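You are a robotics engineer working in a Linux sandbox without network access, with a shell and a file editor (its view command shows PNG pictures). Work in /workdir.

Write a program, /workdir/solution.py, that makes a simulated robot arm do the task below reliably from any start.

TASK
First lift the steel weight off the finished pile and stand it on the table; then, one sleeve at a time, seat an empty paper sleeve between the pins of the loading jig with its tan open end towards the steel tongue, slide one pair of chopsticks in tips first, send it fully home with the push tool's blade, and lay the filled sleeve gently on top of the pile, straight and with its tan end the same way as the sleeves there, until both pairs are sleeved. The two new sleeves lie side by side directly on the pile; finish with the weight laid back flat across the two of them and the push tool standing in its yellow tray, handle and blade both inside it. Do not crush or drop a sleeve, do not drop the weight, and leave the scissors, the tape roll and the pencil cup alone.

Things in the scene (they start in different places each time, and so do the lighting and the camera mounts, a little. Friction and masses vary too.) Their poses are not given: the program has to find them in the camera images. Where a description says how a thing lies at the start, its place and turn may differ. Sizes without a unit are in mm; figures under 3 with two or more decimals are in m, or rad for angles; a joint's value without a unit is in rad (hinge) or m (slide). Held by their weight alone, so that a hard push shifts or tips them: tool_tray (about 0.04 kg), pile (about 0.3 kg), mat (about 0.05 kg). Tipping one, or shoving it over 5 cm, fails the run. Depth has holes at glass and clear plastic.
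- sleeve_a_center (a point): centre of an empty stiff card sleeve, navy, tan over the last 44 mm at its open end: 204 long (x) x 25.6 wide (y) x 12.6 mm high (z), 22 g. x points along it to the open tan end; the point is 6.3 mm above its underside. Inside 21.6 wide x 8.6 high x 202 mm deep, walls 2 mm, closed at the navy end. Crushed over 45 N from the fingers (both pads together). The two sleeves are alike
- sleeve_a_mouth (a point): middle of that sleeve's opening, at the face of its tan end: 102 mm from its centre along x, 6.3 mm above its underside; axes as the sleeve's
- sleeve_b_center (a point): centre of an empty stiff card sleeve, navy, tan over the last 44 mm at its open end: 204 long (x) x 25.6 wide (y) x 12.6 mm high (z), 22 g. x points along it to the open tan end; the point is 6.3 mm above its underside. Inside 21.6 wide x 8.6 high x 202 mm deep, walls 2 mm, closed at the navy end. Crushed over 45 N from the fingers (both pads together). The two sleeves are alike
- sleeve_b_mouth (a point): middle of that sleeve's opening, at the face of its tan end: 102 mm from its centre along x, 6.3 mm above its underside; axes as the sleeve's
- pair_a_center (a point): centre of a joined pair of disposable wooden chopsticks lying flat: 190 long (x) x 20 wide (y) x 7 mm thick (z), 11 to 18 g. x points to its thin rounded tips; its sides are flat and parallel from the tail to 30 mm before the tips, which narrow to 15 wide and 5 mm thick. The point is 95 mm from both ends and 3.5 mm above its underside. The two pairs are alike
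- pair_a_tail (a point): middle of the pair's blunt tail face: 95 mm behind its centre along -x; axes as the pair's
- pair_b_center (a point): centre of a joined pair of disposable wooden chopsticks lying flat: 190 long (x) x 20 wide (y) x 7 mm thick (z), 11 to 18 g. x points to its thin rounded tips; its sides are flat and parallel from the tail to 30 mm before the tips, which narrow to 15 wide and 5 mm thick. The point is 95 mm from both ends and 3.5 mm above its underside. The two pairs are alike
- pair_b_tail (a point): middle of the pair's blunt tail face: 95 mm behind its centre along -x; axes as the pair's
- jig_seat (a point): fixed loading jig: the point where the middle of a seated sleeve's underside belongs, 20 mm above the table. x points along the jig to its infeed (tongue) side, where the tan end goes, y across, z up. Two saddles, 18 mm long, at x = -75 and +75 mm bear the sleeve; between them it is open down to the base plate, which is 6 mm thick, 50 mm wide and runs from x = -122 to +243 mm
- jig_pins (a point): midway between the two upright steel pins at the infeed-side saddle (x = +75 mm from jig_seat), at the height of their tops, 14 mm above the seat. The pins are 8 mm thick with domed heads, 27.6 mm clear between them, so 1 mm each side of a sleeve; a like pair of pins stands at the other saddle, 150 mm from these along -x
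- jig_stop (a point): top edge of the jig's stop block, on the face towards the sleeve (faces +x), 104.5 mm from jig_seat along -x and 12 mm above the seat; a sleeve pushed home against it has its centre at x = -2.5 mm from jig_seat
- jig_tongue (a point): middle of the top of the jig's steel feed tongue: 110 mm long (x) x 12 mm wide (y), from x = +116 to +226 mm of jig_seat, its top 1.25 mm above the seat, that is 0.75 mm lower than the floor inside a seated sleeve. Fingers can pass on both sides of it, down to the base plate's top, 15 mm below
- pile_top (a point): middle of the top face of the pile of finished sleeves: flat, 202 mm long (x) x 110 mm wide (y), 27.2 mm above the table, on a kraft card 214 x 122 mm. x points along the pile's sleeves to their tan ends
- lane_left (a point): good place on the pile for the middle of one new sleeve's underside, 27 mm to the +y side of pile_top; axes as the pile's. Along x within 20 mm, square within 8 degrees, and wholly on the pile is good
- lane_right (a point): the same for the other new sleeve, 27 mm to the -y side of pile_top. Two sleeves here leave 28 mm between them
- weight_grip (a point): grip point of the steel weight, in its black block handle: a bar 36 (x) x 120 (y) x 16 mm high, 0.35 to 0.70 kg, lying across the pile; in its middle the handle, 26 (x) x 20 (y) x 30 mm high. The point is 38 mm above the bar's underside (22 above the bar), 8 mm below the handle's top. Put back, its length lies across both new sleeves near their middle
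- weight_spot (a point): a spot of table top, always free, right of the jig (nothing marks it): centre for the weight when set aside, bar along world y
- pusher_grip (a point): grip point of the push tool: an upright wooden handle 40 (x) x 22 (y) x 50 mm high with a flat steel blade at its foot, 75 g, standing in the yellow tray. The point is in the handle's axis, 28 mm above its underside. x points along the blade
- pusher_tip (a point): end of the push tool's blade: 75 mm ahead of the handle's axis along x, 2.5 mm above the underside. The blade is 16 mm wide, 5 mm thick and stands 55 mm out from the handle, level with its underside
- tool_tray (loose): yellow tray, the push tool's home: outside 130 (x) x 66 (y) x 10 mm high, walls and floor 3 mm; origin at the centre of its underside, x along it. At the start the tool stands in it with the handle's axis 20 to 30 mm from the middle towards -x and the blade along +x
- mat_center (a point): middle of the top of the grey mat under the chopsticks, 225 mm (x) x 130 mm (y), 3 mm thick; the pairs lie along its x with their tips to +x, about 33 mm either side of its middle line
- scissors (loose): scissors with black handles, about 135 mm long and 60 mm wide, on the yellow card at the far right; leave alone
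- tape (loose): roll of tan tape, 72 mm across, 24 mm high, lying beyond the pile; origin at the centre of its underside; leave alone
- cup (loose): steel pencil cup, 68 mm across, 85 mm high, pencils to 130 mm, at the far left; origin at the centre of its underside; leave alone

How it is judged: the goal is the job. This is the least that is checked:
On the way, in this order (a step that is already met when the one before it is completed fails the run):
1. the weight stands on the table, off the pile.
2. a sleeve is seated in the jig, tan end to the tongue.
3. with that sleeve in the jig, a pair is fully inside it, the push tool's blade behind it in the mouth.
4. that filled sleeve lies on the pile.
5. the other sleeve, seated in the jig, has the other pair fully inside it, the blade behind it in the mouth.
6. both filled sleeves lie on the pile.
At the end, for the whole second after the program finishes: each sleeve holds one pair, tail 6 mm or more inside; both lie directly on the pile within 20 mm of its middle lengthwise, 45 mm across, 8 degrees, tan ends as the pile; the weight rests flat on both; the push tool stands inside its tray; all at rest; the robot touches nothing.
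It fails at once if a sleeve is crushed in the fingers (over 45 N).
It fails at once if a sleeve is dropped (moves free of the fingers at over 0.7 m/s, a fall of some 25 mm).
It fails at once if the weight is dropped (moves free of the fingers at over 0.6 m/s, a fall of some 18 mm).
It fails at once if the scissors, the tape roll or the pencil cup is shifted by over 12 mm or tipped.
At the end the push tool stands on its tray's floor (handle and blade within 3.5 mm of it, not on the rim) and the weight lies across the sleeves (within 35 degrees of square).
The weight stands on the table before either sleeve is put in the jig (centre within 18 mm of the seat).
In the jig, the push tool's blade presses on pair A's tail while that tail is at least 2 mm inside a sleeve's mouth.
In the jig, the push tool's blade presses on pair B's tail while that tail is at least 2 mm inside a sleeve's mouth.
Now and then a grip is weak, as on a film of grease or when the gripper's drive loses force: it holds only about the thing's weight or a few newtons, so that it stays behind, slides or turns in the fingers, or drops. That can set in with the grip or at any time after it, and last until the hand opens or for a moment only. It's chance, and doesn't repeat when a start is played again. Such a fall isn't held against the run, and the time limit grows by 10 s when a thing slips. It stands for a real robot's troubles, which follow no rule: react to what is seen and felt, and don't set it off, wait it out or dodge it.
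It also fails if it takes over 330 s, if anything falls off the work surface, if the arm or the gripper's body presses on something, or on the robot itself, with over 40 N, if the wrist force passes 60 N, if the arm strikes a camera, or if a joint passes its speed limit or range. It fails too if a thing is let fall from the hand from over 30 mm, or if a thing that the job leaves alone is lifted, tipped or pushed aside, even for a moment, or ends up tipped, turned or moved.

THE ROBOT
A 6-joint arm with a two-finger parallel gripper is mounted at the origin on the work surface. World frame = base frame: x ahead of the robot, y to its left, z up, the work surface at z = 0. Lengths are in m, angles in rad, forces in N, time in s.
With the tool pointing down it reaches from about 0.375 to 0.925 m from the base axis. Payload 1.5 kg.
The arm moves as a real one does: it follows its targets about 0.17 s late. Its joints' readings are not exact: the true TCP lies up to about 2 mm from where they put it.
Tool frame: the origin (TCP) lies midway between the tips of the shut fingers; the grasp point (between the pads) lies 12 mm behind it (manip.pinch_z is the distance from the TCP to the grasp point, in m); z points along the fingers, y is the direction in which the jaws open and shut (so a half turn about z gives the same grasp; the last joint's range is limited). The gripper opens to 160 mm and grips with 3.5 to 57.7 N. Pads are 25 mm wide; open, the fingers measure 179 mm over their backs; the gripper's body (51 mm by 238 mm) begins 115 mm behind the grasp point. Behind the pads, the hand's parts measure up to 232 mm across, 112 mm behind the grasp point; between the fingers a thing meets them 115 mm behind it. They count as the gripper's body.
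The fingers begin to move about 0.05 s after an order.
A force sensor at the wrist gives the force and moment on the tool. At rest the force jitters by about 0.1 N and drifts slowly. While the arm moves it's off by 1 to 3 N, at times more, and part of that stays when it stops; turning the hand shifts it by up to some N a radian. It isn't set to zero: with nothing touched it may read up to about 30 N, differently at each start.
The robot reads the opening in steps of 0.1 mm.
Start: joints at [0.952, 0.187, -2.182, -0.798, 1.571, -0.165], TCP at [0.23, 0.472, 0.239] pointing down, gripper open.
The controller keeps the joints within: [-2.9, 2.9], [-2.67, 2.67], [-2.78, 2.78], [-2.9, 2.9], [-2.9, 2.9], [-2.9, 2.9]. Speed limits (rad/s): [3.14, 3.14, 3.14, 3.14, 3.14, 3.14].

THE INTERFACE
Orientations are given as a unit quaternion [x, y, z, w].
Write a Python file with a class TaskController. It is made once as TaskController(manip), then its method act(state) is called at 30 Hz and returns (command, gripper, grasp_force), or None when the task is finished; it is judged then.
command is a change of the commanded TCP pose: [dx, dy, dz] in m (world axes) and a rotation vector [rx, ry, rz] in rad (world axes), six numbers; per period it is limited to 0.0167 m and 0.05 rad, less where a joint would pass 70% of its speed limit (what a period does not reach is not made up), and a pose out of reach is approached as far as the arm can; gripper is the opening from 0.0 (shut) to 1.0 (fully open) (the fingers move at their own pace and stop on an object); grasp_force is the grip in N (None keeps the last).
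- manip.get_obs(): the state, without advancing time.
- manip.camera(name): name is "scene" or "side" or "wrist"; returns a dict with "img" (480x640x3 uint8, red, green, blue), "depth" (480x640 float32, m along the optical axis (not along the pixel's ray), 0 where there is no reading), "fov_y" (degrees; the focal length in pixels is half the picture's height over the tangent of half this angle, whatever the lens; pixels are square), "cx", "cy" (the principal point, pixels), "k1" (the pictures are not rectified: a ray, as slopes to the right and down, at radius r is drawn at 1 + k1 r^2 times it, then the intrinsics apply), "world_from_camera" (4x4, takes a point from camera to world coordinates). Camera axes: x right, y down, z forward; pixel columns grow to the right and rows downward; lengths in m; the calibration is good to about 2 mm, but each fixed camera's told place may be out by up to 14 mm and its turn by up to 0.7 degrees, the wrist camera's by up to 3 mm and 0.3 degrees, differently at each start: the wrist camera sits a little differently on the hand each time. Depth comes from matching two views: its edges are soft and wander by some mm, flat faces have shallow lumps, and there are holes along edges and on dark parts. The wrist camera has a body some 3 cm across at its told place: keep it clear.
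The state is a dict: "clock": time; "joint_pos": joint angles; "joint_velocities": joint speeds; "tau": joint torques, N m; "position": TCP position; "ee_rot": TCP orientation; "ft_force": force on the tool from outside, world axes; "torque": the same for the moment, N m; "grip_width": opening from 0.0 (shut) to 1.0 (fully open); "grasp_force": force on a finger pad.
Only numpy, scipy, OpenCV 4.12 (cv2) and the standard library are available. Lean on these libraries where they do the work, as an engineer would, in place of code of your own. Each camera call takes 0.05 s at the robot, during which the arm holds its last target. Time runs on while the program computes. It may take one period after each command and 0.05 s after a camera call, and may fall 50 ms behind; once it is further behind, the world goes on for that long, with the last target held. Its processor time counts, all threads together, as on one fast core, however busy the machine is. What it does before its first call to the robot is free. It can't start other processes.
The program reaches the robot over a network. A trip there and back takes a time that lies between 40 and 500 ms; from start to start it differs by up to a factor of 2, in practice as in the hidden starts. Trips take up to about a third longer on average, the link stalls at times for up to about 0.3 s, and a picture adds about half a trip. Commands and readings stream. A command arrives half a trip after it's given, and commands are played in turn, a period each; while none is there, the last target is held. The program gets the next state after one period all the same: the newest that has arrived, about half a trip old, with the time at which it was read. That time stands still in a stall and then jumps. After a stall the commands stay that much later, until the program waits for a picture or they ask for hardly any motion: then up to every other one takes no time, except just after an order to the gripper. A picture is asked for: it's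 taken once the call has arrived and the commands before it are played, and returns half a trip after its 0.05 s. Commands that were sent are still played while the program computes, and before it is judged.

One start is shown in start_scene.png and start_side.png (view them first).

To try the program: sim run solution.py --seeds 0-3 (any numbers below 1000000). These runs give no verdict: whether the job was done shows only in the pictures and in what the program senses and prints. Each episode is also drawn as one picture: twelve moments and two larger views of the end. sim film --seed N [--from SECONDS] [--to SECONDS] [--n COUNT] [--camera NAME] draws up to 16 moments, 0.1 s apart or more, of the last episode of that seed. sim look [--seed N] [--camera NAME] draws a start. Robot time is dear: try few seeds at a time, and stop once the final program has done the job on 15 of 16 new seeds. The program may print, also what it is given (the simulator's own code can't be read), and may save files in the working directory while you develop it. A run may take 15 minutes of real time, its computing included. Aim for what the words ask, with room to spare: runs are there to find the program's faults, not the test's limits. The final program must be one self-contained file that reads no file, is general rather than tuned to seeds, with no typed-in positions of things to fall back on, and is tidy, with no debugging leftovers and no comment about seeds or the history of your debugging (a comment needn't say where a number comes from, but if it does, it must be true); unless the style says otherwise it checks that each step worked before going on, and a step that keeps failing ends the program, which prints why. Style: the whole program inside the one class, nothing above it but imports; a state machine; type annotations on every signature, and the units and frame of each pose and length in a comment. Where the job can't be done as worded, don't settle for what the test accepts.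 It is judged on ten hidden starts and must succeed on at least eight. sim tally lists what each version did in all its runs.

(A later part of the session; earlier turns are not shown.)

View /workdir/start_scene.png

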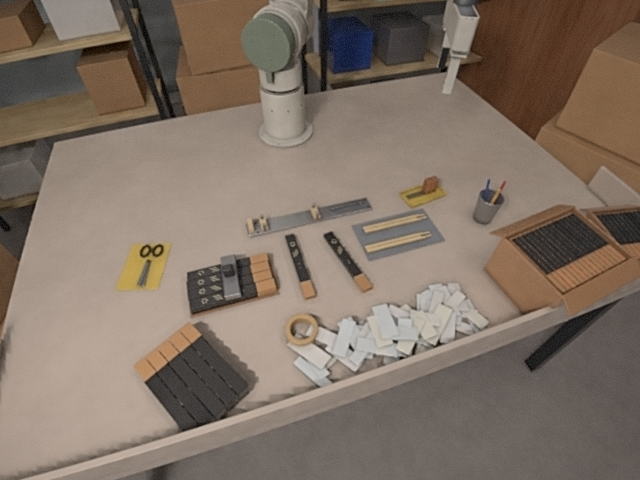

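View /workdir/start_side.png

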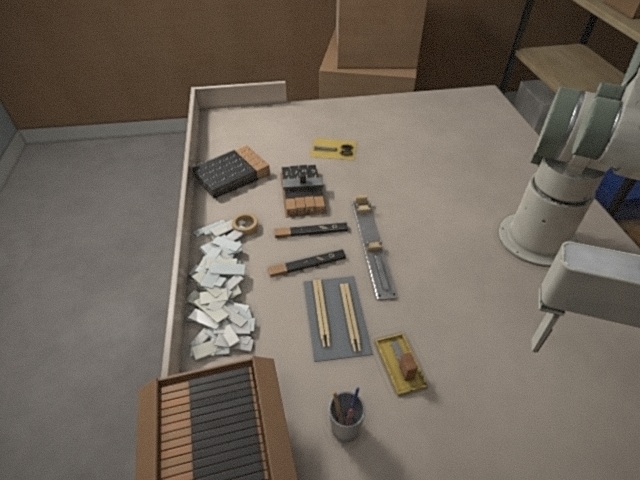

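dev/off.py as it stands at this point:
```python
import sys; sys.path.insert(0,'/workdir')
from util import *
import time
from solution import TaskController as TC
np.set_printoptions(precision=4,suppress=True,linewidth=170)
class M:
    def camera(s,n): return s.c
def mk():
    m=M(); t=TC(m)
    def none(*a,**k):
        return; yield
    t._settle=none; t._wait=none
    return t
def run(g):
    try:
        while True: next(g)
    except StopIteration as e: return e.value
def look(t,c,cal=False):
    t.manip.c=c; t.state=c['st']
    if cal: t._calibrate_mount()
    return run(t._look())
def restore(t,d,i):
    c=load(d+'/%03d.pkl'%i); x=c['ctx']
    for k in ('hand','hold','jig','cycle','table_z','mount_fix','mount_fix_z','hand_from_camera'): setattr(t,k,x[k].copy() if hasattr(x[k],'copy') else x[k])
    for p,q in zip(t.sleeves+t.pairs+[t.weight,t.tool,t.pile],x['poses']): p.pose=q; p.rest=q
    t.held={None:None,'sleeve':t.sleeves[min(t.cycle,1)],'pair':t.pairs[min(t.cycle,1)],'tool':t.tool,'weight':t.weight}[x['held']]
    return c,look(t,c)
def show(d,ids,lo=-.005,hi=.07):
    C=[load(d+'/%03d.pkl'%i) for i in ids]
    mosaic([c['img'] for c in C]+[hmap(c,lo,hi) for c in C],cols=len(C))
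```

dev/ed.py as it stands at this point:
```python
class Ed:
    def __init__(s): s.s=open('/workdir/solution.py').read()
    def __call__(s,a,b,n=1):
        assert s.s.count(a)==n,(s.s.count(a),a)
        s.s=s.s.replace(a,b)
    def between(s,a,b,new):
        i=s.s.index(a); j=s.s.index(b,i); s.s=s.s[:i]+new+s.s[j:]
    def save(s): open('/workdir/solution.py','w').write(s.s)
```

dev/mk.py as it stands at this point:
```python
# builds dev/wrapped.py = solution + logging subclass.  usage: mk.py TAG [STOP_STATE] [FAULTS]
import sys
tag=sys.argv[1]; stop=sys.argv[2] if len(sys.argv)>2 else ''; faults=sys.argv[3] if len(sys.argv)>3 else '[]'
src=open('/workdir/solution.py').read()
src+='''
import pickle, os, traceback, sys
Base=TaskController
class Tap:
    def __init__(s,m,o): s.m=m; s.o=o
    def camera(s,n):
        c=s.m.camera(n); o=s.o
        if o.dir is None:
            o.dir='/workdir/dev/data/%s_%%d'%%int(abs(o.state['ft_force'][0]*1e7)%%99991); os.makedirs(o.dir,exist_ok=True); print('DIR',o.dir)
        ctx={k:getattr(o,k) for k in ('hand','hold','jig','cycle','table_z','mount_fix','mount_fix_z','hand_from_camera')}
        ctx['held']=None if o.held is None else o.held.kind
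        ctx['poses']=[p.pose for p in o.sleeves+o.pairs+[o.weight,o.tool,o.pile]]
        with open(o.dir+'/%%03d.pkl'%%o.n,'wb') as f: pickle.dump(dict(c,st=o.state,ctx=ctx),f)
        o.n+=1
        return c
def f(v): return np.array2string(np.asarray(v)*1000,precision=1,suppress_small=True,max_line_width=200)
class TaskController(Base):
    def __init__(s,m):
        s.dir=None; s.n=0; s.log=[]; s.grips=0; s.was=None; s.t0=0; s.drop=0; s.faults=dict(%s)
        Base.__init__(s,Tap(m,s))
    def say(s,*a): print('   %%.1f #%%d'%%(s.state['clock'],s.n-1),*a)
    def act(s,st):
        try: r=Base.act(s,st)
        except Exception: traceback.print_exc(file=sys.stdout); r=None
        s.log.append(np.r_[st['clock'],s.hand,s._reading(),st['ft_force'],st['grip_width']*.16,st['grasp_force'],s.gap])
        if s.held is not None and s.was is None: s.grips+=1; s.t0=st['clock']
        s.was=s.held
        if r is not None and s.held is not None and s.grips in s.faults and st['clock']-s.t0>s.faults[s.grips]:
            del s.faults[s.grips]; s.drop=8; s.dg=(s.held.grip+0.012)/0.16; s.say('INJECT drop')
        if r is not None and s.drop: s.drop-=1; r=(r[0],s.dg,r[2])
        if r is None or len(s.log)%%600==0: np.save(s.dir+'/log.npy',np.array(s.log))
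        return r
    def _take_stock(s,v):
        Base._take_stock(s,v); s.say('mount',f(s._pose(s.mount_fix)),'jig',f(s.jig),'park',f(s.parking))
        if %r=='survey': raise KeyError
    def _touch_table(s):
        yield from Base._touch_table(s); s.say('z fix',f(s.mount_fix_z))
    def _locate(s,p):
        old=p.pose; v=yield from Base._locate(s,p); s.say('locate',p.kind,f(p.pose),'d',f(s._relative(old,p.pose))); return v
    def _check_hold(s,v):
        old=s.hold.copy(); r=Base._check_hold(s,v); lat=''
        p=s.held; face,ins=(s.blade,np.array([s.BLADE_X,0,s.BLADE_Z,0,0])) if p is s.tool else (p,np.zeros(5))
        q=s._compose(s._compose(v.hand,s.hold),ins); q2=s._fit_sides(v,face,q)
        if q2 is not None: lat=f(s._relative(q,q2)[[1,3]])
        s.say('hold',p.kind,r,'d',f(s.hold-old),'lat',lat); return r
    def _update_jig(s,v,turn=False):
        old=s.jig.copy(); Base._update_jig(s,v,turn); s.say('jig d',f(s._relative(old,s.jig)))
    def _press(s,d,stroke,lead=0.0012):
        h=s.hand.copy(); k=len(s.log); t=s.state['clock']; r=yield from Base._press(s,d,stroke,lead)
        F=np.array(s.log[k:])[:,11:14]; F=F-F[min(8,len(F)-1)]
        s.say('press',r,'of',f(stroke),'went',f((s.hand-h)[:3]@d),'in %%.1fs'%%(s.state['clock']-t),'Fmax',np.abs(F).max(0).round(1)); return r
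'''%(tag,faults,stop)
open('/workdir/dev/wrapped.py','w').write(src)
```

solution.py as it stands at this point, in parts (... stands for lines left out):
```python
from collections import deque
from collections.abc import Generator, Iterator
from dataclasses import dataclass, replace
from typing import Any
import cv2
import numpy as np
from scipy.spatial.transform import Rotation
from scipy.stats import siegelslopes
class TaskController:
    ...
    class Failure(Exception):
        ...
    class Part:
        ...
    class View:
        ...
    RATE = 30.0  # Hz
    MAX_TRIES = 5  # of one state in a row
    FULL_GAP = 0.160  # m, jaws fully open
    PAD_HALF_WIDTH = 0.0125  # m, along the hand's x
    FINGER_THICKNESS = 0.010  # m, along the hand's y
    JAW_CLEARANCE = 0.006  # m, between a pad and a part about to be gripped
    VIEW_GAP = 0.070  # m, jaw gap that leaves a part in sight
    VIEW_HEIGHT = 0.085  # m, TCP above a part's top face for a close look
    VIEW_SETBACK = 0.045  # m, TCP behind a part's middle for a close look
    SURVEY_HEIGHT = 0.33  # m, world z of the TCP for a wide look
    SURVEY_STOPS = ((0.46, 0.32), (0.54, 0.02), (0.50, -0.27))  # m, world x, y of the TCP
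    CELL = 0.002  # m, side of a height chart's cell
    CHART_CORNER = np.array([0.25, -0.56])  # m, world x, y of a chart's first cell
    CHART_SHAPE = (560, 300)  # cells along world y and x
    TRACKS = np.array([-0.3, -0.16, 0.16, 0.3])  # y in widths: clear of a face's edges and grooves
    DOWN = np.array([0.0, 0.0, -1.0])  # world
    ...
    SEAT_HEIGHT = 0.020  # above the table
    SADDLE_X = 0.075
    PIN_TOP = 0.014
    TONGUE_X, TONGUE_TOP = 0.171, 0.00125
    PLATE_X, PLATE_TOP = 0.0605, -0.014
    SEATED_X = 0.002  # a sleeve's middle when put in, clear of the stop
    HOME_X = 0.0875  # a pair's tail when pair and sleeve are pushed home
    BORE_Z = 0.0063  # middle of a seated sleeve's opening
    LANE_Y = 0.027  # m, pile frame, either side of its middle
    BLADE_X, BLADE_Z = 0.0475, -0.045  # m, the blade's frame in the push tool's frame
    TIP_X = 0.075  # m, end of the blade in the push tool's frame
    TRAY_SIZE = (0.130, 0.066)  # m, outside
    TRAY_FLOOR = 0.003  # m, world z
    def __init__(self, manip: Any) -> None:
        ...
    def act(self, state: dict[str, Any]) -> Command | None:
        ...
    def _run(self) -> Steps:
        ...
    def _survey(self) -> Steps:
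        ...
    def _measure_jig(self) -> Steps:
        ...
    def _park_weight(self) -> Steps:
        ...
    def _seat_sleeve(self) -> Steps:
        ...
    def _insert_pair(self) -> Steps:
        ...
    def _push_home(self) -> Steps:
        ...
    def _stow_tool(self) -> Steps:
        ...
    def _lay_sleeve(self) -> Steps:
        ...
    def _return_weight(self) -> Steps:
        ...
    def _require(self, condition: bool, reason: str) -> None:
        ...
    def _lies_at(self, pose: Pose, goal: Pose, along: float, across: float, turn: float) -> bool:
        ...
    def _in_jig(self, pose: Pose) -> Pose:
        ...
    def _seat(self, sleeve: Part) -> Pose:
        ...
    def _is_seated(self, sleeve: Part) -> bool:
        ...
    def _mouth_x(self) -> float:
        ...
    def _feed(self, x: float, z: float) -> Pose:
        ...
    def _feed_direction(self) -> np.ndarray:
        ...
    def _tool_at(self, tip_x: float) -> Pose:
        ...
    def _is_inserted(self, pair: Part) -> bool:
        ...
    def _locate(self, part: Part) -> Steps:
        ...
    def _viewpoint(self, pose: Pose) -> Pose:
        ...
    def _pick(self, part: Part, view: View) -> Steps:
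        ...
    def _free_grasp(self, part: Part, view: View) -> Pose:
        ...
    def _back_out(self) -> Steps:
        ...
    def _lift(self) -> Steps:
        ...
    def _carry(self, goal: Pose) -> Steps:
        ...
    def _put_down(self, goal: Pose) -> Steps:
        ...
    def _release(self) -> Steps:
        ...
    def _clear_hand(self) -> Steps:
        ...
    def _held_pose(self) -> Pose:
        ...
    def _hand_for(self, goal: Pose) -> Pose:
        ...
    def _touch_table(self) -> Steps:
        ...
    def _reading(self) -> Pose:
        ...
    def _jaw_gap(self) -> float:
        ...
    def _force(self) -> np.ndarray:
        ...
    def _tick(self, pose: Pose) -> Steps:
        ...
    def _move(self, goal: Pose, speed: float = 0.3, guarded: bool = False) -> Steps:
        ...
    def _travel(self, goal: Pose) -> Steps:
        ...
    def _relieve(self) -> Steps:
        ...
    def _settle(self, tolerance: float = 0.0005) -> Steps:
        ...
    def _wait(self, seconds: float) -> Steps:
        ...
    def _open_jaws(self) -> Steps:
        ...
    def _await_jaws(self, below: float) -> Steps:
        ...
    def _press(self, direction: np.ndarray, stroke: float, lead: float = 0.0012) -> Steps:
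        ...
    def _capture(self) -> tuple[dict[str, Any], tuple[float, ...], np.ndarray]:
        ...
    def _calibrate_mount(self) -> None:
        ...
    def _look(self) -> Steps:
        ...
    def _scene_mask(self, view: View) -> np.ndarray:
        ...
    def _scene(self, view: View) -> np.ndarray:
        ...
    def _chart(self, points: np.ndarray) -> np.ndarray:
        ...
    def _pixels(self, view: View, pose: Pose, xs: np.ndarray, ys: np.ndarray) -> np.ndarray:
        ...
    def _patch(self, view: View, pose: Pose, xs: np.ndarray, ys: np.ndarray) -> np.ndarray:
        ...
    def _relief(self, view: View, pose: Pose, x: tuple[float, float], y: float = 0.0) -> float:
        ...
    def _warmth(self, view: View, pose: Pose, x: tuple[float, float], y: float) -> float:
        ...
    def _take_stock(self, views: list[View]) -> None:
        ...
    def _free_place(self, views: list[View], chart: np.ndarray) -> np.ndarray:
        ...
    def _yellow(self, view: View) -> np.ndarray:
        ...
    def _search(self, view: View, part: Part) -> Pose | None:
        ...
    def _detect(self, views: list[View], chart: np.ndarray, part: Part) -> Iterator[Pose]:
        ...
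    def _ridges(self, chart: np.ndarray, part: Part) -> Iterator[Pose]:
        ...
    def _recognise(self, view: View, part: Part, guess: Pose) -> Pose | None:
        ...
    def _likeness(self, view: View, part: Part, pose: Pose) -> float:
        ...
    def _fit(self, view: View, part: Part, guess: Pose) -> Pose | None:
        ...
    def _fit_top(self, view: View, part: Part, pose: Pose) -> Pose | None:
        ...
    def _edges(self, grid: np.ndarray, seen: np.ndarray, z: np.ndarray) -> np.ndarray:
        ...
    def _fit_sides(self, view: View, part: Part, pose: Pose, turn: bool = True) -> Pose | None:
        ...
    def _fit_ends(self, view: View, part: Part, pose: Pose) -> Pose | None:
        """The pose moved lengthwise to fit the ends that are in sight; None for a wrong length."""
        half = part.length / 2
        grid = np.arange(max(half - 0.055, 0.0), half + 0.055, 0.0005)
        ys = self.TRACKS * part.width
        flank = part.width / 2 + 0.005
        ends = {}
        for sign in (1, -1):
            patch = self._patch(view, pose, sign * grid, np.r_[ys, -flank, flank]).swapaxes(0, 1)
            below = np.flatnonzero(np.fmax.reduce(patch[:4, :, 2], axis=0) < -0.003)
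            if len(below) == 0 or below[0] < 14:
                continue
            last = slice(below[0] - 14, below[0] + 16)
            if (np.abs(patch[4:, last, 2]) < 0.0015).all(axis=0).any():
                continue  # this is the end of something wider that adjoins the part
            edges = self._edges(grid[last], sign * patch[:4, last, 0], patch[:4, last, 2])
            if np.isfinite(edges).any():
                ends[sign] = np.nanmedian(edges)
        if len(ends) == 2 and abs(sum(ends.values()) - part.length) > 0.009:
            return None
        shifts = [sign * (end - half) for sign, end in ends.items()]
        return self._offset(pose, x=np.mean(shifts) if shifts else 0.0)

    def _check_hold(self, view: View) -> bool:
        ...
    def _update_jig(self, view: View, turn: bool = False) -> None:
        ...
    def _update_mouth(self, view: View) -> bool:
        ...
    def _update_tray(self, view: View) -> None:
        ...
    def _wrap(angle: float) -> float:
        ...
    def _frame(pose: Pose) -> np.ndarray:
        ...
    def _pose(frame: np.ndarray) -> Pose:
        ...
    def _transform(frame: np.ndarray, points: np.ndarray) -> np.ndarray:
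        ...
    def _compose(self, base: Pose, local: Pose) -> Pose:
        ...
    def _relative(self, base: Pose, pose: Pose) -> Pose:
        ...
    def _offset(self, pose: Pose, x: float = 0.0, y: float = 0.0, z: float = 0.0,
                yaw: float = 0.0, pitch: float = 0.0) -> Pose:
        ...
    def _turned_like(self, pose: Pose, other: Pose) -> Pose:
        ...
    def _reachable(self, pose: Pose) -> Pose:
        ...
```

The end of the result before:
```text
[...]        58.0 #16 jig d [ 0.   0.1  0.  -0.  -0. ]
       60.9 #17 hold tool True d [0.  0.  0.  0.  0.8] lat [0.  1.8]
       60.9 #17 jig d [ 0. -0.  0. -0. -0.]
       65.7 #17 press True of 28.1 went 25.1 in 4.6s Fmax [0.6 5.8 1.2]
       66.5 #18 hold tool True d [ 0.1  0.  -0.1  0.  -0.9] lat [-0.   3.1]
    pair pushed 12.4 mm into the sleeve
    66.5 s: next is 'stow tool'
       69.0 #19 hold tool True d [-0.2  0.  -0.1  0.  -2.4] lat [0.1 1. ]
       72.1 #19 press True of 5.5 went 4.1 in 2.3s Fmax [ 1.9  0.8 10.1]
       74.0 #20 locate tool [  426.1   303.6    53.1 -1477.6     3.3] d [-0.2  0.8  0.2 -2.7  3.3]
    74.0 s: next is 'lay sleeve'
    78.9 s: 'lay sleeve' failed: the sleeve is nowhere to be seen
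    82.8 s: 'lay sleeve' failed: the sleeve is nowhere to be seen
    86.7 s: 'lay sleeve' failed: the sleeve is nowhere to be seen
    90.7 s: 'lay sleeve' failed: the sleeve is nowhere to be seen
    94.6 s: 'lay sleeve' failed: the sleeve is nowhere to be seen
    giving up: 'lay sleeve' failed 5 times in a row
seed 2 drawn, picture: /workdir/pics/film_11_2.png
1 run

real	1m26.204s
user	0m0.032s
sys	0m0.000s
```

```bash
cd /workdir/dev; python3 -c "
from off import *
show('b_78324',[13,14,18,21])
t=mk();c,v=restore(t,'b_78324',21);p=t.sleeves[0];q=p.pose;print(q)
for f in (t._fit_top,t._fit_sides,t._fit_ends)*2:
    q=f(v,p,q);print(f.__name__,q)
    if q is None:break
np.set_printoptions(precision=0,linewidth=200)
print(t._patch(v,p.pose,np.arange(-.13,-.09,.002),np.array([-.018,-.007,-.004,.004,.007,.018]))[...,2].T*1000)
"
```

View /workdir/m.png

```text
[ 0.446  -0.1431  0.0326  1.5075 -0.    ]
_fit_top [ 0.446  -0.1431  0.0327  1.5075  0.0008]
_fit_sides [ 0.4457 -0.1431  0.0327  1.5093  0.0008]
_fit_ends None
[[-33. -32. -33. -33. -33. -33. -32. -32. -30. -21. -14. -10.  -6.  -4.  -4.  -7. -13. -20. -24. -26. -27.]
 [-33. -33. -33. -33. -33. -33. -33. -32. -31. -18.  -2.  -1.  -1.  -1.  -1.   0.   0.   0.  -0.  -0.   0.]
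 [-33. -33. -33. -33. -33. -33. -33. -33. -32. -19.  -4.  -1.  -0.  -0.  -0.   0.  -0.  -0.  -0.  -0.  -0.]
 [-33. -33. -33. -33. -33. -33. -33. -33. -33. -28.  -7.  -1.  -1.  -0.  -0.  -0.  -0.  -0.  -0.   0.   0.]
 [-33. -33. -33. -33. -33. -33. -33. -33. -32. -25.  -6.  -1.  -1.  -1.  -0.  -0.  -0.  -0.  -0.  -0.   0.]
 [-32. -32. -32. -32. -32. -33. -33. -32. -32. -30. -28. -28. -26. -23. -21. -22. -22. -24. -26. -26. -26.]]
```

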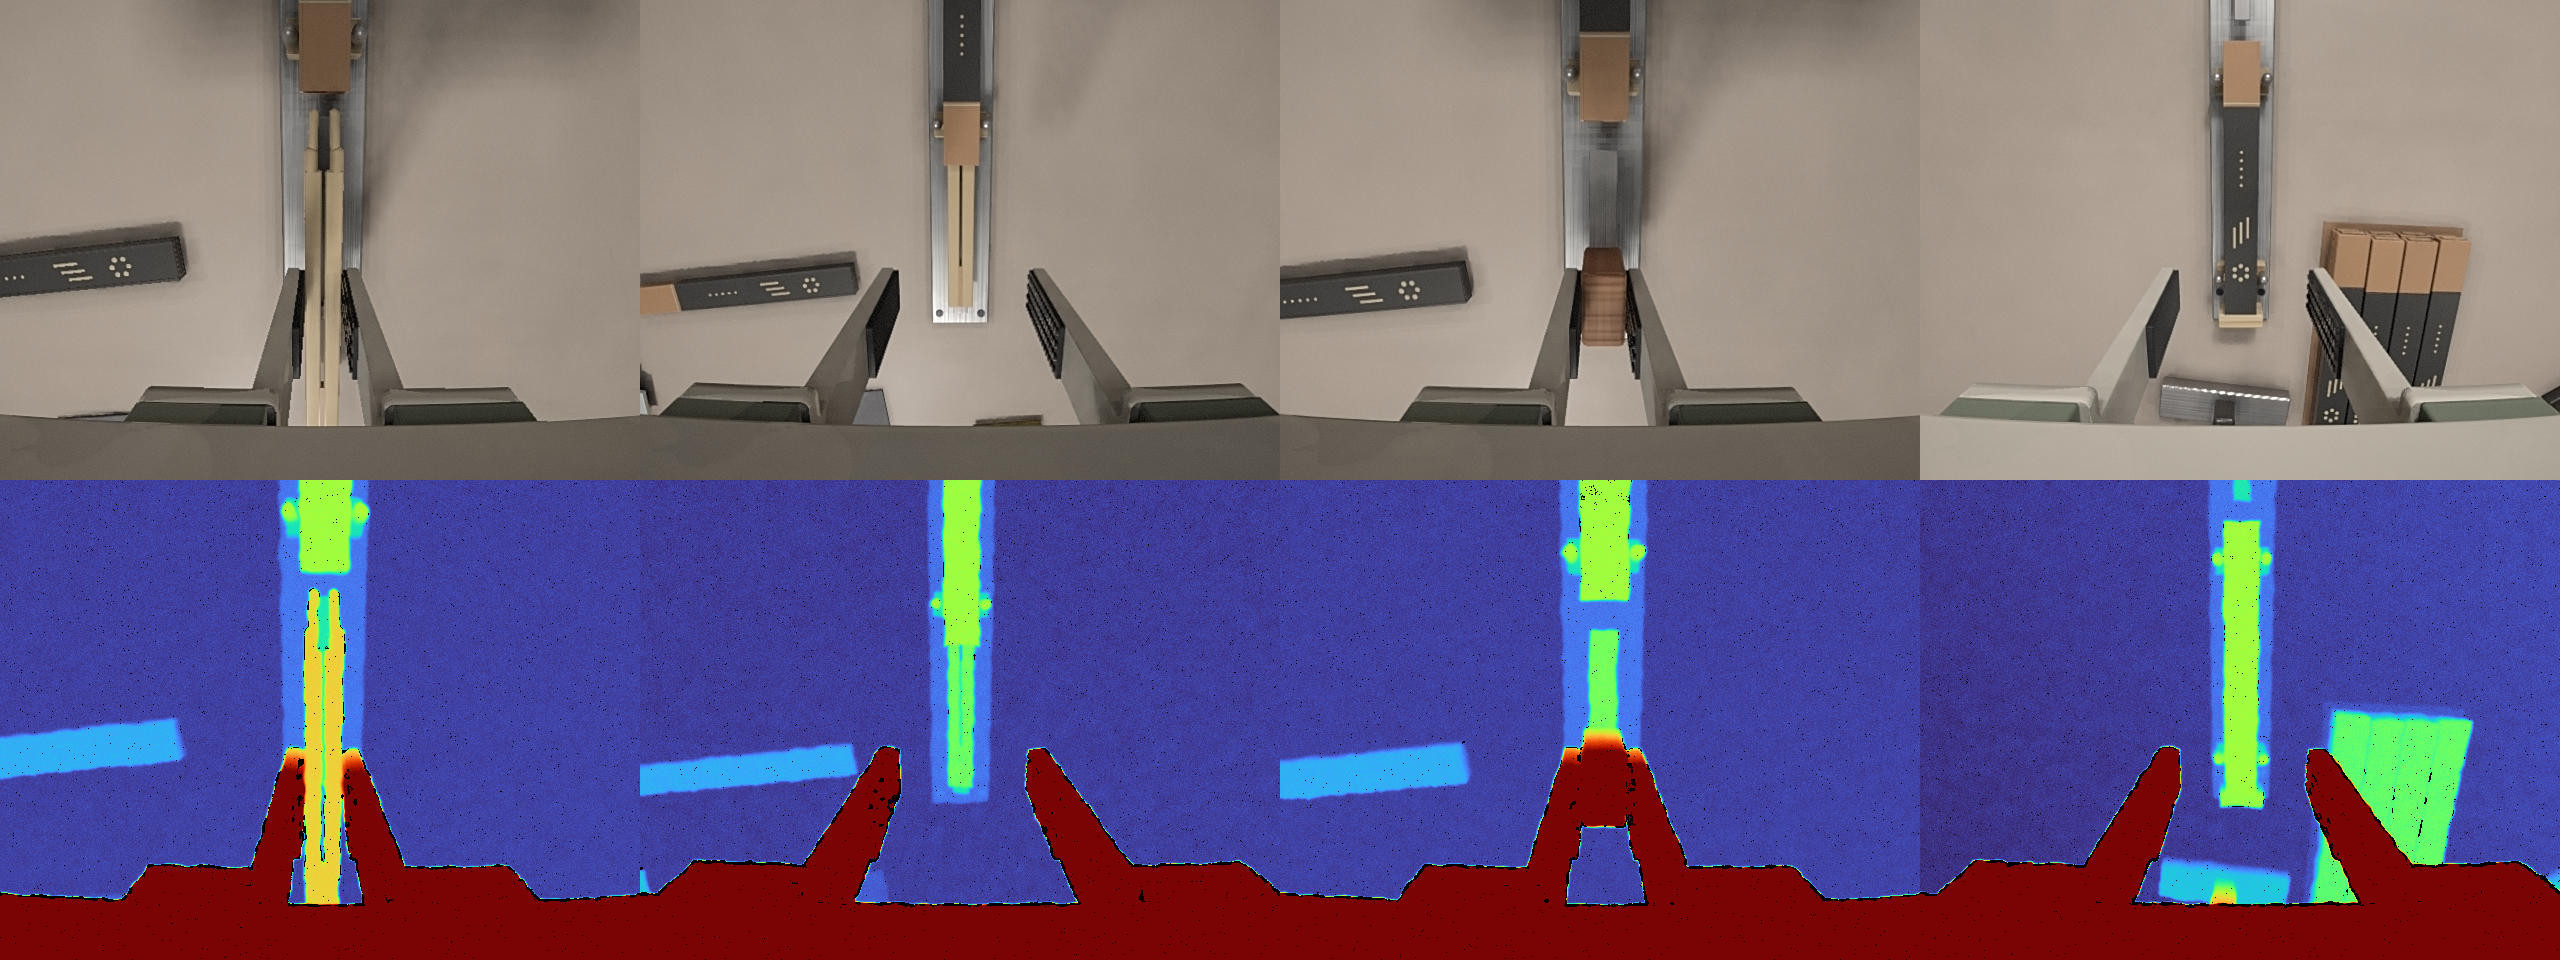

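```bash
cd /workdir/dev; python3 - <<'E'
from ed import Ed
e=Ed()
e.between('''        ys = self.TRACKS * part.width
''','''    def _check_hold(''','''        shifts = []  # m, along the part, as each end would have it
        for sign in (1, -1):
            patch = self._patch(view, pose, sign * grid, self.TRACKS * part.width).swapaxes(0, 1)
            below = np.flatnonzero(np.fmax.reduce(patch[..., 2], axis=0) < -0.003)
            if len(below) and below[0] >= 14:
                last = slice(below[0] - 14, below[0] + 16)
                edges = self._edges(grid[last], sign * patch[:, last, 0], patch[:, last, 2])
                if np.isfinite(edges).any():
                    shifts.append(sign * (np.nanmedian(edges) - half))
        excess = shifts[0] - shifts[1] if len(shifts) == 2 else 0.0
        if not -0.009 < excess < 0.020:
            return None
        if excess > 0.005:  # something adjoins one end, such as the jig's stop
            shifts = [min(shifts, key=abs)]
        return self._offset(pose, x=np.mean(shifts) if shifts else 0.0)

''')
e.save()
E
cd .. && python3 dev/mk.py c && time sim run dev/wrapped.py --seeds 2-4
```

```text
seed 2: ran (157.71 s, 1.21 s of it while the program computed)
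  peaks (forces smoothed over 0.04 s; joint_speed as a share of its limit): {'wrist_N': 20.7, 'joint_speed': 0.58}
  printed:
    DIR /workdir/dev/data/c_78324
       6.8 #3 jig d [ 0.1 -8.6  0.  33.4 -0. ]
       6.8 #3 mount [ 3.4  0.5  0.   2.2 -0. ] jig [ 446.6 -139.4   20.  1505.2   -0. ] park [ 418. -346.]
       12.8 #4 press True of 10. went 4.3 in 2.4s Fmax [ 7.6  8.3 18.1]
       12.8 #4 z fix 0.7
    12.8 s: next is 'park weight'
       14.7 #5 locate weight [ 560.2 -304.1   43.3 -186.2    0.7] d [ 0.3 -0.4 -0.1 -3.3  0.7]
       19.0 #6 hold weight True d [-0.5  0.  -0.2  0.  -1.1] lat [-0.1  5.4]
       22.3 #6 press True of 5.5 went 3.7 in 2.2s Fmax [ 1.7  1.6 13.4]
       23.7 #7 locate weight [ 419.  -346.5   16.1 -186.9    1.9] d [ 1.1 -0.3 -0.2 -0.7  1.9]
    23.7 s: next is 'measure jig'
       25.9 #8 jig d [ 0.   0.3  0.   3.6 -0. ]
    25.9 s: next is 'seat sleeve'
       28.2 #9 locate sleeve [ 633.8  -52.7   12.6 -102.2    0.4] d [ 0.2 -0.1 -0.   0.2  0.4]
       33.3 #10 hold sleeve True d [ 0.   0.   0.   0.  -0.3] lat [ 0.1 -3.1]
       33.3 #10 jig d [ 0.  0.  0. -0. -0.]
       35.6 #10 press False of 16.5 went 16.5 in 1.9s Fmax [0.8 0.7 2.2]
       37.4 #11 locate sleeve [ 446.3 -136.5   32.7 1507.1    0.5] d [ 0.3  0.2 -0.4 -1.7  0.5]
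    37.4 s: next is 'insert pair'
       39.8 #12 locate pair [ 565.4  272.8    9.9 1658.4    1.1] d [0.5 0.9 0.6 6.6 1.1]
       46.3 #13 hold pair True d [-0.1  0.  -0.1  0.  -6.5] lat [ 0.1 -1.6]
       46.3 #13 jig d [-0.  -0.2  0.  -0.  -0. ]
       50.2 #13 press False of 84.4 went 84.4 in 3.5s Fmax [1.3 1.2 2. ]
       52.0 #14 locate pair [  454.    -16.4    28.9 -1634.     -8.8] d [-2.  -0.1 -1.2 -1.2 -8.8]
    52.0 s: next is 'push home'
       54.0 #15 locate tool [  425.7   302.2    53.2 -1495.6    -0.3] d [  1.1   0.3   0.2 -24.5  -0.3]
    56.3 s: 'push home' failed: the grip is weak
       58.2 #16 locate tool [  426.3   302.2    53.2 -1497.1    -4.6] d [-0.   0.6 -0.  -1.5 -4.3]
       62.4 #17 hold tool True d [-0.2  0.  -0.4  0.   4.7] lat [-0.3 -2. ]
       62.4 #17 jig d [ 0. -0.  0. -0. -0.]
       65.2 #18 hold tool True d [0.1 0.  0.1 0.  1.2] lat [-0.4 -9.1]
       65.2 #18 jig d [ 0.  0.  0. -0. -0.]
       69.9 #18 press True of 27.6 went 24.5 in 4.5s Fmax [0.7 5.6 1.3]
       70.8 #19 hold tool True d [-0.   0.  -0.2  0.  -2.9] lat [-0.3 -4.8]
    pair pushed 11.9 mm into the sleeve
    70.8 s: next is 'stow tool'
       73.3 #20 hold tool True d [-0.1  0.  -0.1  0.  -2. ] lat [-0.3 -2.4]
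       76.3 #20 press True of 5.5 went 4. in 2.2s Fmax [ 2.3  1.7 10.4]
       78.2 #21 locate tool [  426.1   303.2    53.2 -1472.2     2.5] d [ 0.1  0.8  0.2 -1.1  2.5]
    78.2 s: next is 'lay sleeve'
       81.4 #22 locate sleeve [ 445.8 -141.4   32.7 1509.     0.8] d [1.9 0.5 0.1 0.2 0.8]
       86.0 #23 hold sleeve True d [-0.   0.  -0.1  0.  -1.2] lat [ 0.2 -2.6]
       88.5 #23 press True of 5.5 went 3.8 in 2.0s Fmax [1.1 0.9 7.8]
       90.3 #24 locate sleeve [ 590.9 -293.5   40.  1469.9    0.6] d [ 0.2 -0.5 -0.   1.5  0.6]
    90.3 s: next is 'seat sleeve'
       92.7 #25 locate sleeve [651.3  59.4  12.6  49.    0.4] d [ 1.  -0.   0.1  4.2  0.4]
       97.9 #26 hold sleeve True d [-0.3  0.  -0.1  0.  -0.4] lat [ 0.1 -2. ]
       97.9 #26 jig d [ 0.   0.2  0.  -0.  -0. ]
       99.8 #26 press False of 16.5 went 16.5 in 1.7s Fmax [0.8 1.2 1.9]
       101.7 #27 locate sleeve [ 446.2 -136.4   32.7 1508.7   -0.4] d [ 0.3  0.2 -0.4 -0.1 -0.4]
    101.7 s: next is 'insert pair'
       104.3 #28 locate pair [ 628.3  297.6   10.  1593.7    1.5] d [ 1.3  0.7  0.2 -2.4  1.5]
       110.7 #29 hold pair True d [-1.   0.  -0.1  0.  -6.1] lat [ 0.1 -4.5]
       110.7 #29 jig d [ 0.  -0.3  0.  -0.  -0. ]
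       114.5 #29 press False of 83.6 went 83.6 in 3.5s Fmax [0.9 0.9 1.2]
       119.5 #31 locate pair [ 458.    42.6   28.6 1502.9    6.2] d [ -59.9    0.1   -1.5 3135.7    6.2]
    119.5 s: 'insert pair' failed: the pair is not in the sleeve
       121.0 #32 locate pair [ 458.    42.6   28.7 1506.4    4.6] d [ 0.  -0.   0.   3.5 -1.7]
       127.1 #33 hold pair True d [  0.    0.   -2.2   0.  -93.9] lat [0.1 6.8]
       127.1 #33 jig d [ 0.   0.1  0.  -0.  -0. ]
       131.8 #34 hold pair True d [   0.1    0.    -0.6    0.  -106.3] lat [0.1 4.5]
       134.8 #34 press True of 5.5 went 3.4 in 2.0s Fmax [1.7 0.7 7.1]
    135.4 s: next is 'seat sleeve'
    140.1 s: 'seat sleeve' failed: the sleeve is nowhere to be seen
    144.2 s: 'seat sleeve' failed: the sleeve is nowhere to be seen
    148.3 s: 'seat sleeve' failed: the sleeve is nowhere to be seen
    152.3 s: 'seat sleeve' failed: the sleeve is nowhere to be seen
    156.2 s: 'seat sleeve' failed: the sleeve is nowhere to be seen
    giving up: 'seat sleeve' failed 5 times in a row
seed 3: ran (170.25 s, 1.07 s of it while the program computed)
  peaks (forces smoothed over 0.04 s; joint_speed as a share of its limit): {'wrist_N': 20.75, 'joint_speed': 0.56}
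  printed:
    DIR /workdir/dev/data/c_85706
       6.9 #3 jig d [  0.    2.2   0.  -15.7  -0. ]
       6.9 #3 mount [ 1.1  0.2  0.  -1.  -0. ] jig [ 446.2  -79.8   20.  1584.8   -0. ] park [ 448. -282.]
       13.5 #4 press True of 10. went 5.8 in 2.6s Fmax [ 8.7  7.  18.2]
       13.5 #4 z fix -0.8
    13.5 s: next is 'park weight'
       15.4 #5 locate weight [ 593.8 -267.7   43.4  -80.3    0.9] d [-0.4  0.2  0.  -2.8  0.9]
       19.8 #6 hold weight True d [-0.   0.  -0.2  0.  -0.8] lat [ 0.7 -3.8]
       22.8 #6 press True of 5.5 went 3.6 in 2.0s Fmax [ 1.9  1.2 12.1]
       24.2 #7 locate weight [ 448.6 -282.5   16.1  -77.3    1.1] d [ 0.6 -0.4 -0.3  3.   1.1]
    24.2 s: next is 'measure jig'
       26.3 #8 jig d [ 0.  -0.3  0.   2.5 -0. ]
    26.3 s: next is 'seat sleeve'
       28.5 #9 locate sleeve [641.3 -33.6  12.7 156.    0.7] d [-0.2  0.2  0.1 -8.7  0.7]
       33.5 #10 hold sleeve True d [ 0.3  0.   0.   0.  -0.4] lat [ 0.2 -1. ]
       33.5 #10 jig d [ 0. -0.  0. -0. -0.]
       35.6 #10 press False of 16.5 went 16.5 in 1.8s Fmax [0.5 0.8 1.7]
       37.5 #11 locate sleeve [ 446.3  -75.6   32.7 1589.9    0.8] d [-0.2  0.1 -0.4  2.6  0.8]
    37.5 s: next is 'insert pair'
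       39.7 #12 locate pair [ 580.2  261.4    9.9 1786.8    1.3] d [ 1.6  0.7  0.4 -6.1  1.3]
       46.4 #13 hold pair True d [ 0.   0.  -0.1  0.  -6.3] lat [0.1 0.5]
       46.4 #13 jig d [ 0.  -0.6  0.  -0.  -0. ]
       50.3 #13 press False of 84.6 went 84.6 in 3.6s Fmax [0.7 1.1 2.5]
       52.1 #14 locate pair [  445.     46.9    29.  -1551.8    -7. ] d [-4.1 -0.  -1.1  2.4 -7. ]
    52.1 s: next is 'push home'
       54.1 #15 locate tool [  480.2   354.4    53.3 -1635.7    -4.8] d [ 0.3 -0.1  0.2 12.7 -4.8]
       58.5 #16 hold tool True d [ 0.6  0.  -0.   0.   7.1] lat [-0.   7.3]
       58.5 #16 jig d [-0.  -0.1  0.  -0.  -0. ]
       61.4 #17 hold tool True d [-0.   0.   0.1  0.  -0.4] lat [-0.1  0.5]
       61.4 #17 jig d [ 0.   0.1  0.  -0.  -0. ]
       66.5 #17 press True of 27.4 went 25. in 4.9s Fmax [0.6 5.8 1.4]
       67.4 #18 hold tool True d [-0.2  0.   0.   0.   0.7] lat [-0.  -0.4]
    pair pushed 12.7 mm into the sleeve
    67.4 s: next is 'stow tool'
       69.9 #19 hold tool True d [ 0.1  0.  -0.2  0.  -2.8] lat [0.1 1.5]
       73.1 #19 press True of 5.5 went 3.8 in 2.3s Fmax [2.1 0.9 8.9]
       74.9 #20 locate tool [  481.    355.5    53.2 -1649.1    -0.5] d [-0.8  0.6 -0.1 -0.8 -0.5]
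    74.9 s: next is 'lay sleeve'
       78.5 #21 locate sleeve [ 446.6  -80.7   32.7 1585.5    0.3] d [ 0.9  0.5  0.1 -1.8  0.3]
       83.6 #22 hold sleeve True d [ 0.9  0.  -0.   0.  -1.5] lat [ 0.3 -0.8]
       86.6 #22 press True of 5.5 went 3.7 in 2.4s Fmax [1.4 1.  6.8]
       88.4 #23 locate sleeve [ 615.1 -284.2   40.  1494.1    0.4] d [-1.  -0.2 -0.1 -0.9  0.4]
    88.4 s: next is 'seat sleeve'
       90.8 #24 locate sleeve [625.4  65.7  12.7 -68.    0.2] d [-0.3 -0.2 -0.1 -1.3  0.2]
    93.2 s: 'seat sleeve' failed: the grip is weak
       95.2 #25 locate sleeve [625.2  65.9  12.6 -67.3   0.8] d [-0.2  0.1 -0.   0.7  0.6]
       100.4 #26 hold sleeve True d [ 0.1  0.  -0.   0.   0.1] lat [ 0. -0.]
       100.4 #26 jig d [ 0.   0.6  0.  -0.  -0. ]
       102.5 #26 press False of 16.5 went 16.5 in 1.8s Fmax [1.1 1.3 1.6]
       104.3 #27 locate sleeve [ 446.4  -75.3   32.7 1588.2    0.2] d [ 0.1  0.1 -0.4  0.8  0.2]
    104.3 s: next is 'insert pair'
       106.7 #28 locate pair [ 645.   271.6   10.  1712.3    1.7] d [-0.9  0.8  0.4 -1.6  1.7]
       113.4 #29 hold pair True d [ 0.2  0.   0.   0.  -5.5] lat [ 0.1 -0.1]
       113.4 #29 jig d [-0.  -0.6  0.  -0.  -0. ]
       118.2 #29 press False of 84.8 went 84.8 in 4.4s Fmax [0.7 0.9 1.8]
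       123.3 #31 locate pair [ 444.    99.4   28.7 1583.9    7.6] d [ -56.3   -0.2   -1.4 3138.1    7.6]
    123.3 s: 'insert pair' failed: the pair is not in the sleeve
       124.8 #32 locate pair [ 444.    99.4   28.7 1581.8    6.2] d [ 0.   0.  -0.  -2.1 -1.4]
    127.1 s: 'insert pair' failed: the grip is weak
       128.9 #33 locate pair [ 444.3   99.4   28.8 1575.2    6.2] d [ 0.  -0.3  0.1 -6.5  0. ]
    131.2 s: 'insert pair' failed: the grip is weak
       133.1 #34 locate pair [ 444.6   99.4   28.7 1567.2    7.7] d [ 0.  -0.3 -0.1 -8.1  1.5]
       139.4 #35 hold pair True d [ -0.   0.  -0.   0. -10.] lat [ 0.2 -0.7]
       139.4 #35 jig d [ 0.  0.  0. -0. -0.]
       143.8 #36 hold pair True d [ 0.   0.  -0.1  0.   4. ] lat [0.3 2.6]
       147.2 #36 press True of 5.5 went 2.8 in 2.3s Fmax [1.7 0.9 7.4]
    147.8 s: next is 'seat sleeve'
    152.5 s: 'seat sleeve' failed: the sleeve is nowhere to be seen
    156.6 s: 'seat sleeve' failed: the sleeve is nowhere to be seen
    160.5 s: 'seat sleeve' failed: the sleeve is nowhere to be seen
    164.7 s: 'seat sleeve' failed: the sleeve is nowhere to be seen
    168.7 s: 'seat sleeve' failed: the sleeve is nowhere to be seen
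    giving up: 'seat sleeve' failed 5 times in a row
seed 4: ran (171.32 s, 1.02 s of it while the program computed)
  peaks (forces smoothed over 0.04 s; joint_speed as a share of its limit): {'wrist_N': 20.68, 'joint_speed': 0.59}
  printed:
    DIR /workdir/dev/data/c_91351
       6.9 #3 jig d [ 0.   1.3  0.  -4.7 -0. ]
       6.9 #3 mount [ 0.3  0.2  0.  -2.2 -0. ] jig [ 444.8  -82.5   20.  1511.3   -0. ] park [ 410. -280.]
       13.2 #4 press True of 10. went 4.2 in 2.3s Fmax [ 7.7  7.2 18.3]
       13.2 #4 z fix 0.8
    13.2 s: next is 'park weight'
       15.2 #5 locate weight [ 557.9 -283.7   43.2  -76.3    0.5] d [ 1.  -0.4  0.2  2.3  0.5]
       19.5 #6 hold weight True d [-0.5  0.  -0.8  0.   1.1] lat [-0.  7.]
       22.4 #6 press True of 5.5 went 4.1 in 1.9s Fmax [ 2.   2.3 12.5]
       23.9 #7 locate weight [ 410.4 -280.2   16.1  -76.7    0.5] d [ 0.4 -0.2  0.2 -0.4  0.5]
    23.9 s: next is 'measure jig'
       26.0 #8 jig d [ 0.   0.9  0.  -3.6 -0. ]
    26.0 s: next is 'seat sleeve'
       28.2 #9 locate sleeve [637.1 -31.5  12.6 -41.7   0.5] d [ 1.4 -0.2  0.1 -2.7  0.5]
       33.2 #10 hold sleeve True d [-0.6  0.  -0.6  0.   0.1] lat [0.2 1.5]
       33.2 #10 jig d [ 0.  -0.1  0.  -0.  -0. ]
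       35.1 #10 press False of 16.5 went 16.5 in 1.7s Fmax [1.1 0.8 1.2]
       37.0 #11 locate sleeve [ 443.9  -78.8   32.5 1509.9    0.7] d [ 0.5  0.3 -0.6  2.2  0.7]
    37.0 s: next is 'insert pair'
       39.2 #12 locate pair [ 589.5  196.3    9.8 1588.7    1.3] d [ 0.2  0.2  0.4 -9.8  1.3]
       45.8 #13 hold pair True d [-0.6  0.  -0.7  0.  -6.9] lat [0.2 1.4]
       45.8 #13 jig d [ 0.  -0.8  0.  -0.  -0. ]
       49.7 #13 press False of 83.9 went 83.9 in 3.6s Fmax [1.1 1.1 1.6]
       51.5 #14 locate pair [  452.9    41.5    28.7 -1630.1    -6.1] d [-1.   0.3 -1.4  3.8 -6.1]
    51.5 s: next is 'push home'
       53.6 #15 locate tool [  406.2   385.1    52.8 -1541.5    -0.3] d [-0.1 -0.   0.2 25.7 -0.3]
       57.9 #16 hold tool True d [ 0.2  0.  -0.4  0.   2.3] lat [0.3 5.9]
       57.9 #16 jig d [ 0. -0.  0. -0. -0.]
       60.7 #17 hold tool True d [-0.   0.  -0.1  0.  -1. ] lat [0.3 4.3]
       60.7 #17 jig d [ 0.   0.1  0.  -0.  -0. ]
       65.5 #17 press True of 28.6 went 25.4 in 4.6s Fmax [0.7 5.7 1.5]
       66.4 #18 hold tool True d [ 0.1  0.  -0.   0.  -0.6] lat [0.3 3. ]
    pair pushed 13.2 mm into the sleeve
    66.4 s: next is 'stow tool'
       69.0 #19 hold tool True d [-0.1  0.  -0.   0.  -0.3] lat [0.3 7.5]
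       71.7 #19 press True of 5.5 went 3.6 in 1.9s Fmax [2.  1.6 9.7]
       73.6 #20 locate tool [  407.    385.5    52.8 -1561.      5.8] d [-0.5  0.7 -0.2  6.2  5.8]
    73.6 s: next is 'lay sleeve'
       77.1 #21 locate sleeve [ 443.7  -84.7   32.5 1508.5   -0.2] d [-0.1  0.8 -0.1  0.7 -0.2]
       81.9 #22 hold sleeve True d [ 0.   0.  -0.7  0.  -0.9] lat [ 0.4 -4. ]
       84.6 #22 press True of 5.5 went 4.2 in 2.1s Fmax [1.6 1.  7.2]
       86.3 #23 locate sleeve [ 582.8 -307.9   39.7 1497.8   -0. ] d [ 0.1 -0.3  0.1 -0.2 -0. ]
    86.3 s: next is 'seat sleeve'
       88.6 #24 locate sleeve [658.   35.4  12.6  38.7   1.2] d [ 0.2 -0.2 -0.  -7.   1.2]
    90.8 s: 'seat sleeve' failed: the grip is weak
       92.8 #25 locate sleeve [658.   35.7  12.6  40.2   0.9] d [ 0.   0.3  0.   1.5 -0.4]
       97.8 #26 hold sleeve True d [-0.5  0.  -0.7  0.  -0. ] lat [0.  2.5]
       97.8 #26 jig d [ 0.   0.6  0.  -0.  -0. ]
       99.8 #26 press False of 16.5 went 16.5 in 1.6s Fmax [1.4 0.8 2.6]
       101.6 #27 locate sleeve [ 444.   -78.5   32.6 1508.4    0.7] d [ 0.8  0.3 -0.5  0.6  0.7]
    101.6 s: next is 'insert pair'
       103.8 #28 locate pair [ 655.9  200.9   10.  1520.4    1. ] d [0.7 0.5 0.4 3.2 1. ]
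       110.1 #29 hold pair True d [-0.9  0.  -0.8  0.  -6.5] lat [0.2 0.8]
       110.1 #29 jig d [ 0.  -0.7  0.  -0.  -0. ]
       113.9 #29 press False of 83.6 went 83.6 in 3.5s Fmax [1.4 0.9 1.5]
       119.0 #31 locate pair [ 456.6  110.7   28.4 1507.4    7.1] d [ -69.5   -0.4   -1.7 3141.3    7.1]
    119.0 s: 'insert pair' failed: the pair is not in the sleeve
       120.5 #32 locate pair [ 456.6  110.7   28.4 1504.3    7.4] d [ 0.  -0.   0.  -3.1  0.3]
       126.8 #33 hold pair True d [ -0.    0.   -0.7   0.  -17.2] lat [ 0.3 -0.3]
       126.8 #33 jig d [-0.  -0.1  0.  -0.  -0. ]
       131.1 #34 hold pair True d [ 0.   0.  -0.1  0.   2.8] lat [ 0.2 -1.2]
       134.5 #34 press True of 5.5 went 3.4 in 2.3s Fmax [2.  0.6 7.3]
    135.1 s: next is 'seat sleeve'
       141.3 #37 locate sleeve [ 647.1   10.8   14.3 1528.6  -15.6] d [ 103.3 -196.1  -18.3   20.9  -15.6]
       146.1 #38 hold sleeve True d [-0.6  0.  -0.6  0.   0.5] lat [0.  2.5]
       146.1 #38 jig d [ 0.   0.8  0.  -0.  -0. ]
       148.2 #38 press False of 16.5 went 16.5 in 2.0s Fmax [1.3 1.1 2.1]
       150.1 #39 locate sleeve [ 444.1  -78.5   32.6 1508.6    1.1] d [ 0.8  0.2 -0.5  0.9  1.1]
    150.1 s: next is 'insert pair'
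    153.7 s: 'insert pair' failed: the pair is nowhere to be seen
    157.8 s: 'insert pair' failed: the pair is nowhere to be seen
    161.8 s: 'insert pair' failed: the pair is nowhere to be seen
    165.8 s: 'insert pair' failed: the pair is nowhere to be seen
    169.9 s: 'insert pair' failed: the pair is nowhere to be seen
    giving up: 'insert pair' failed 5 times in a row
seed 2 drawn, picture: /workdir/pics/film_14_2.png
seed 3 drawn, picture: /workdir/pics/film_14_3.png
seed 4 drawn, picture: /workdir/pics/film_14_4.png
3 run

real	2m31.732s
user	0m0.023s
sys	0m0.011s
```

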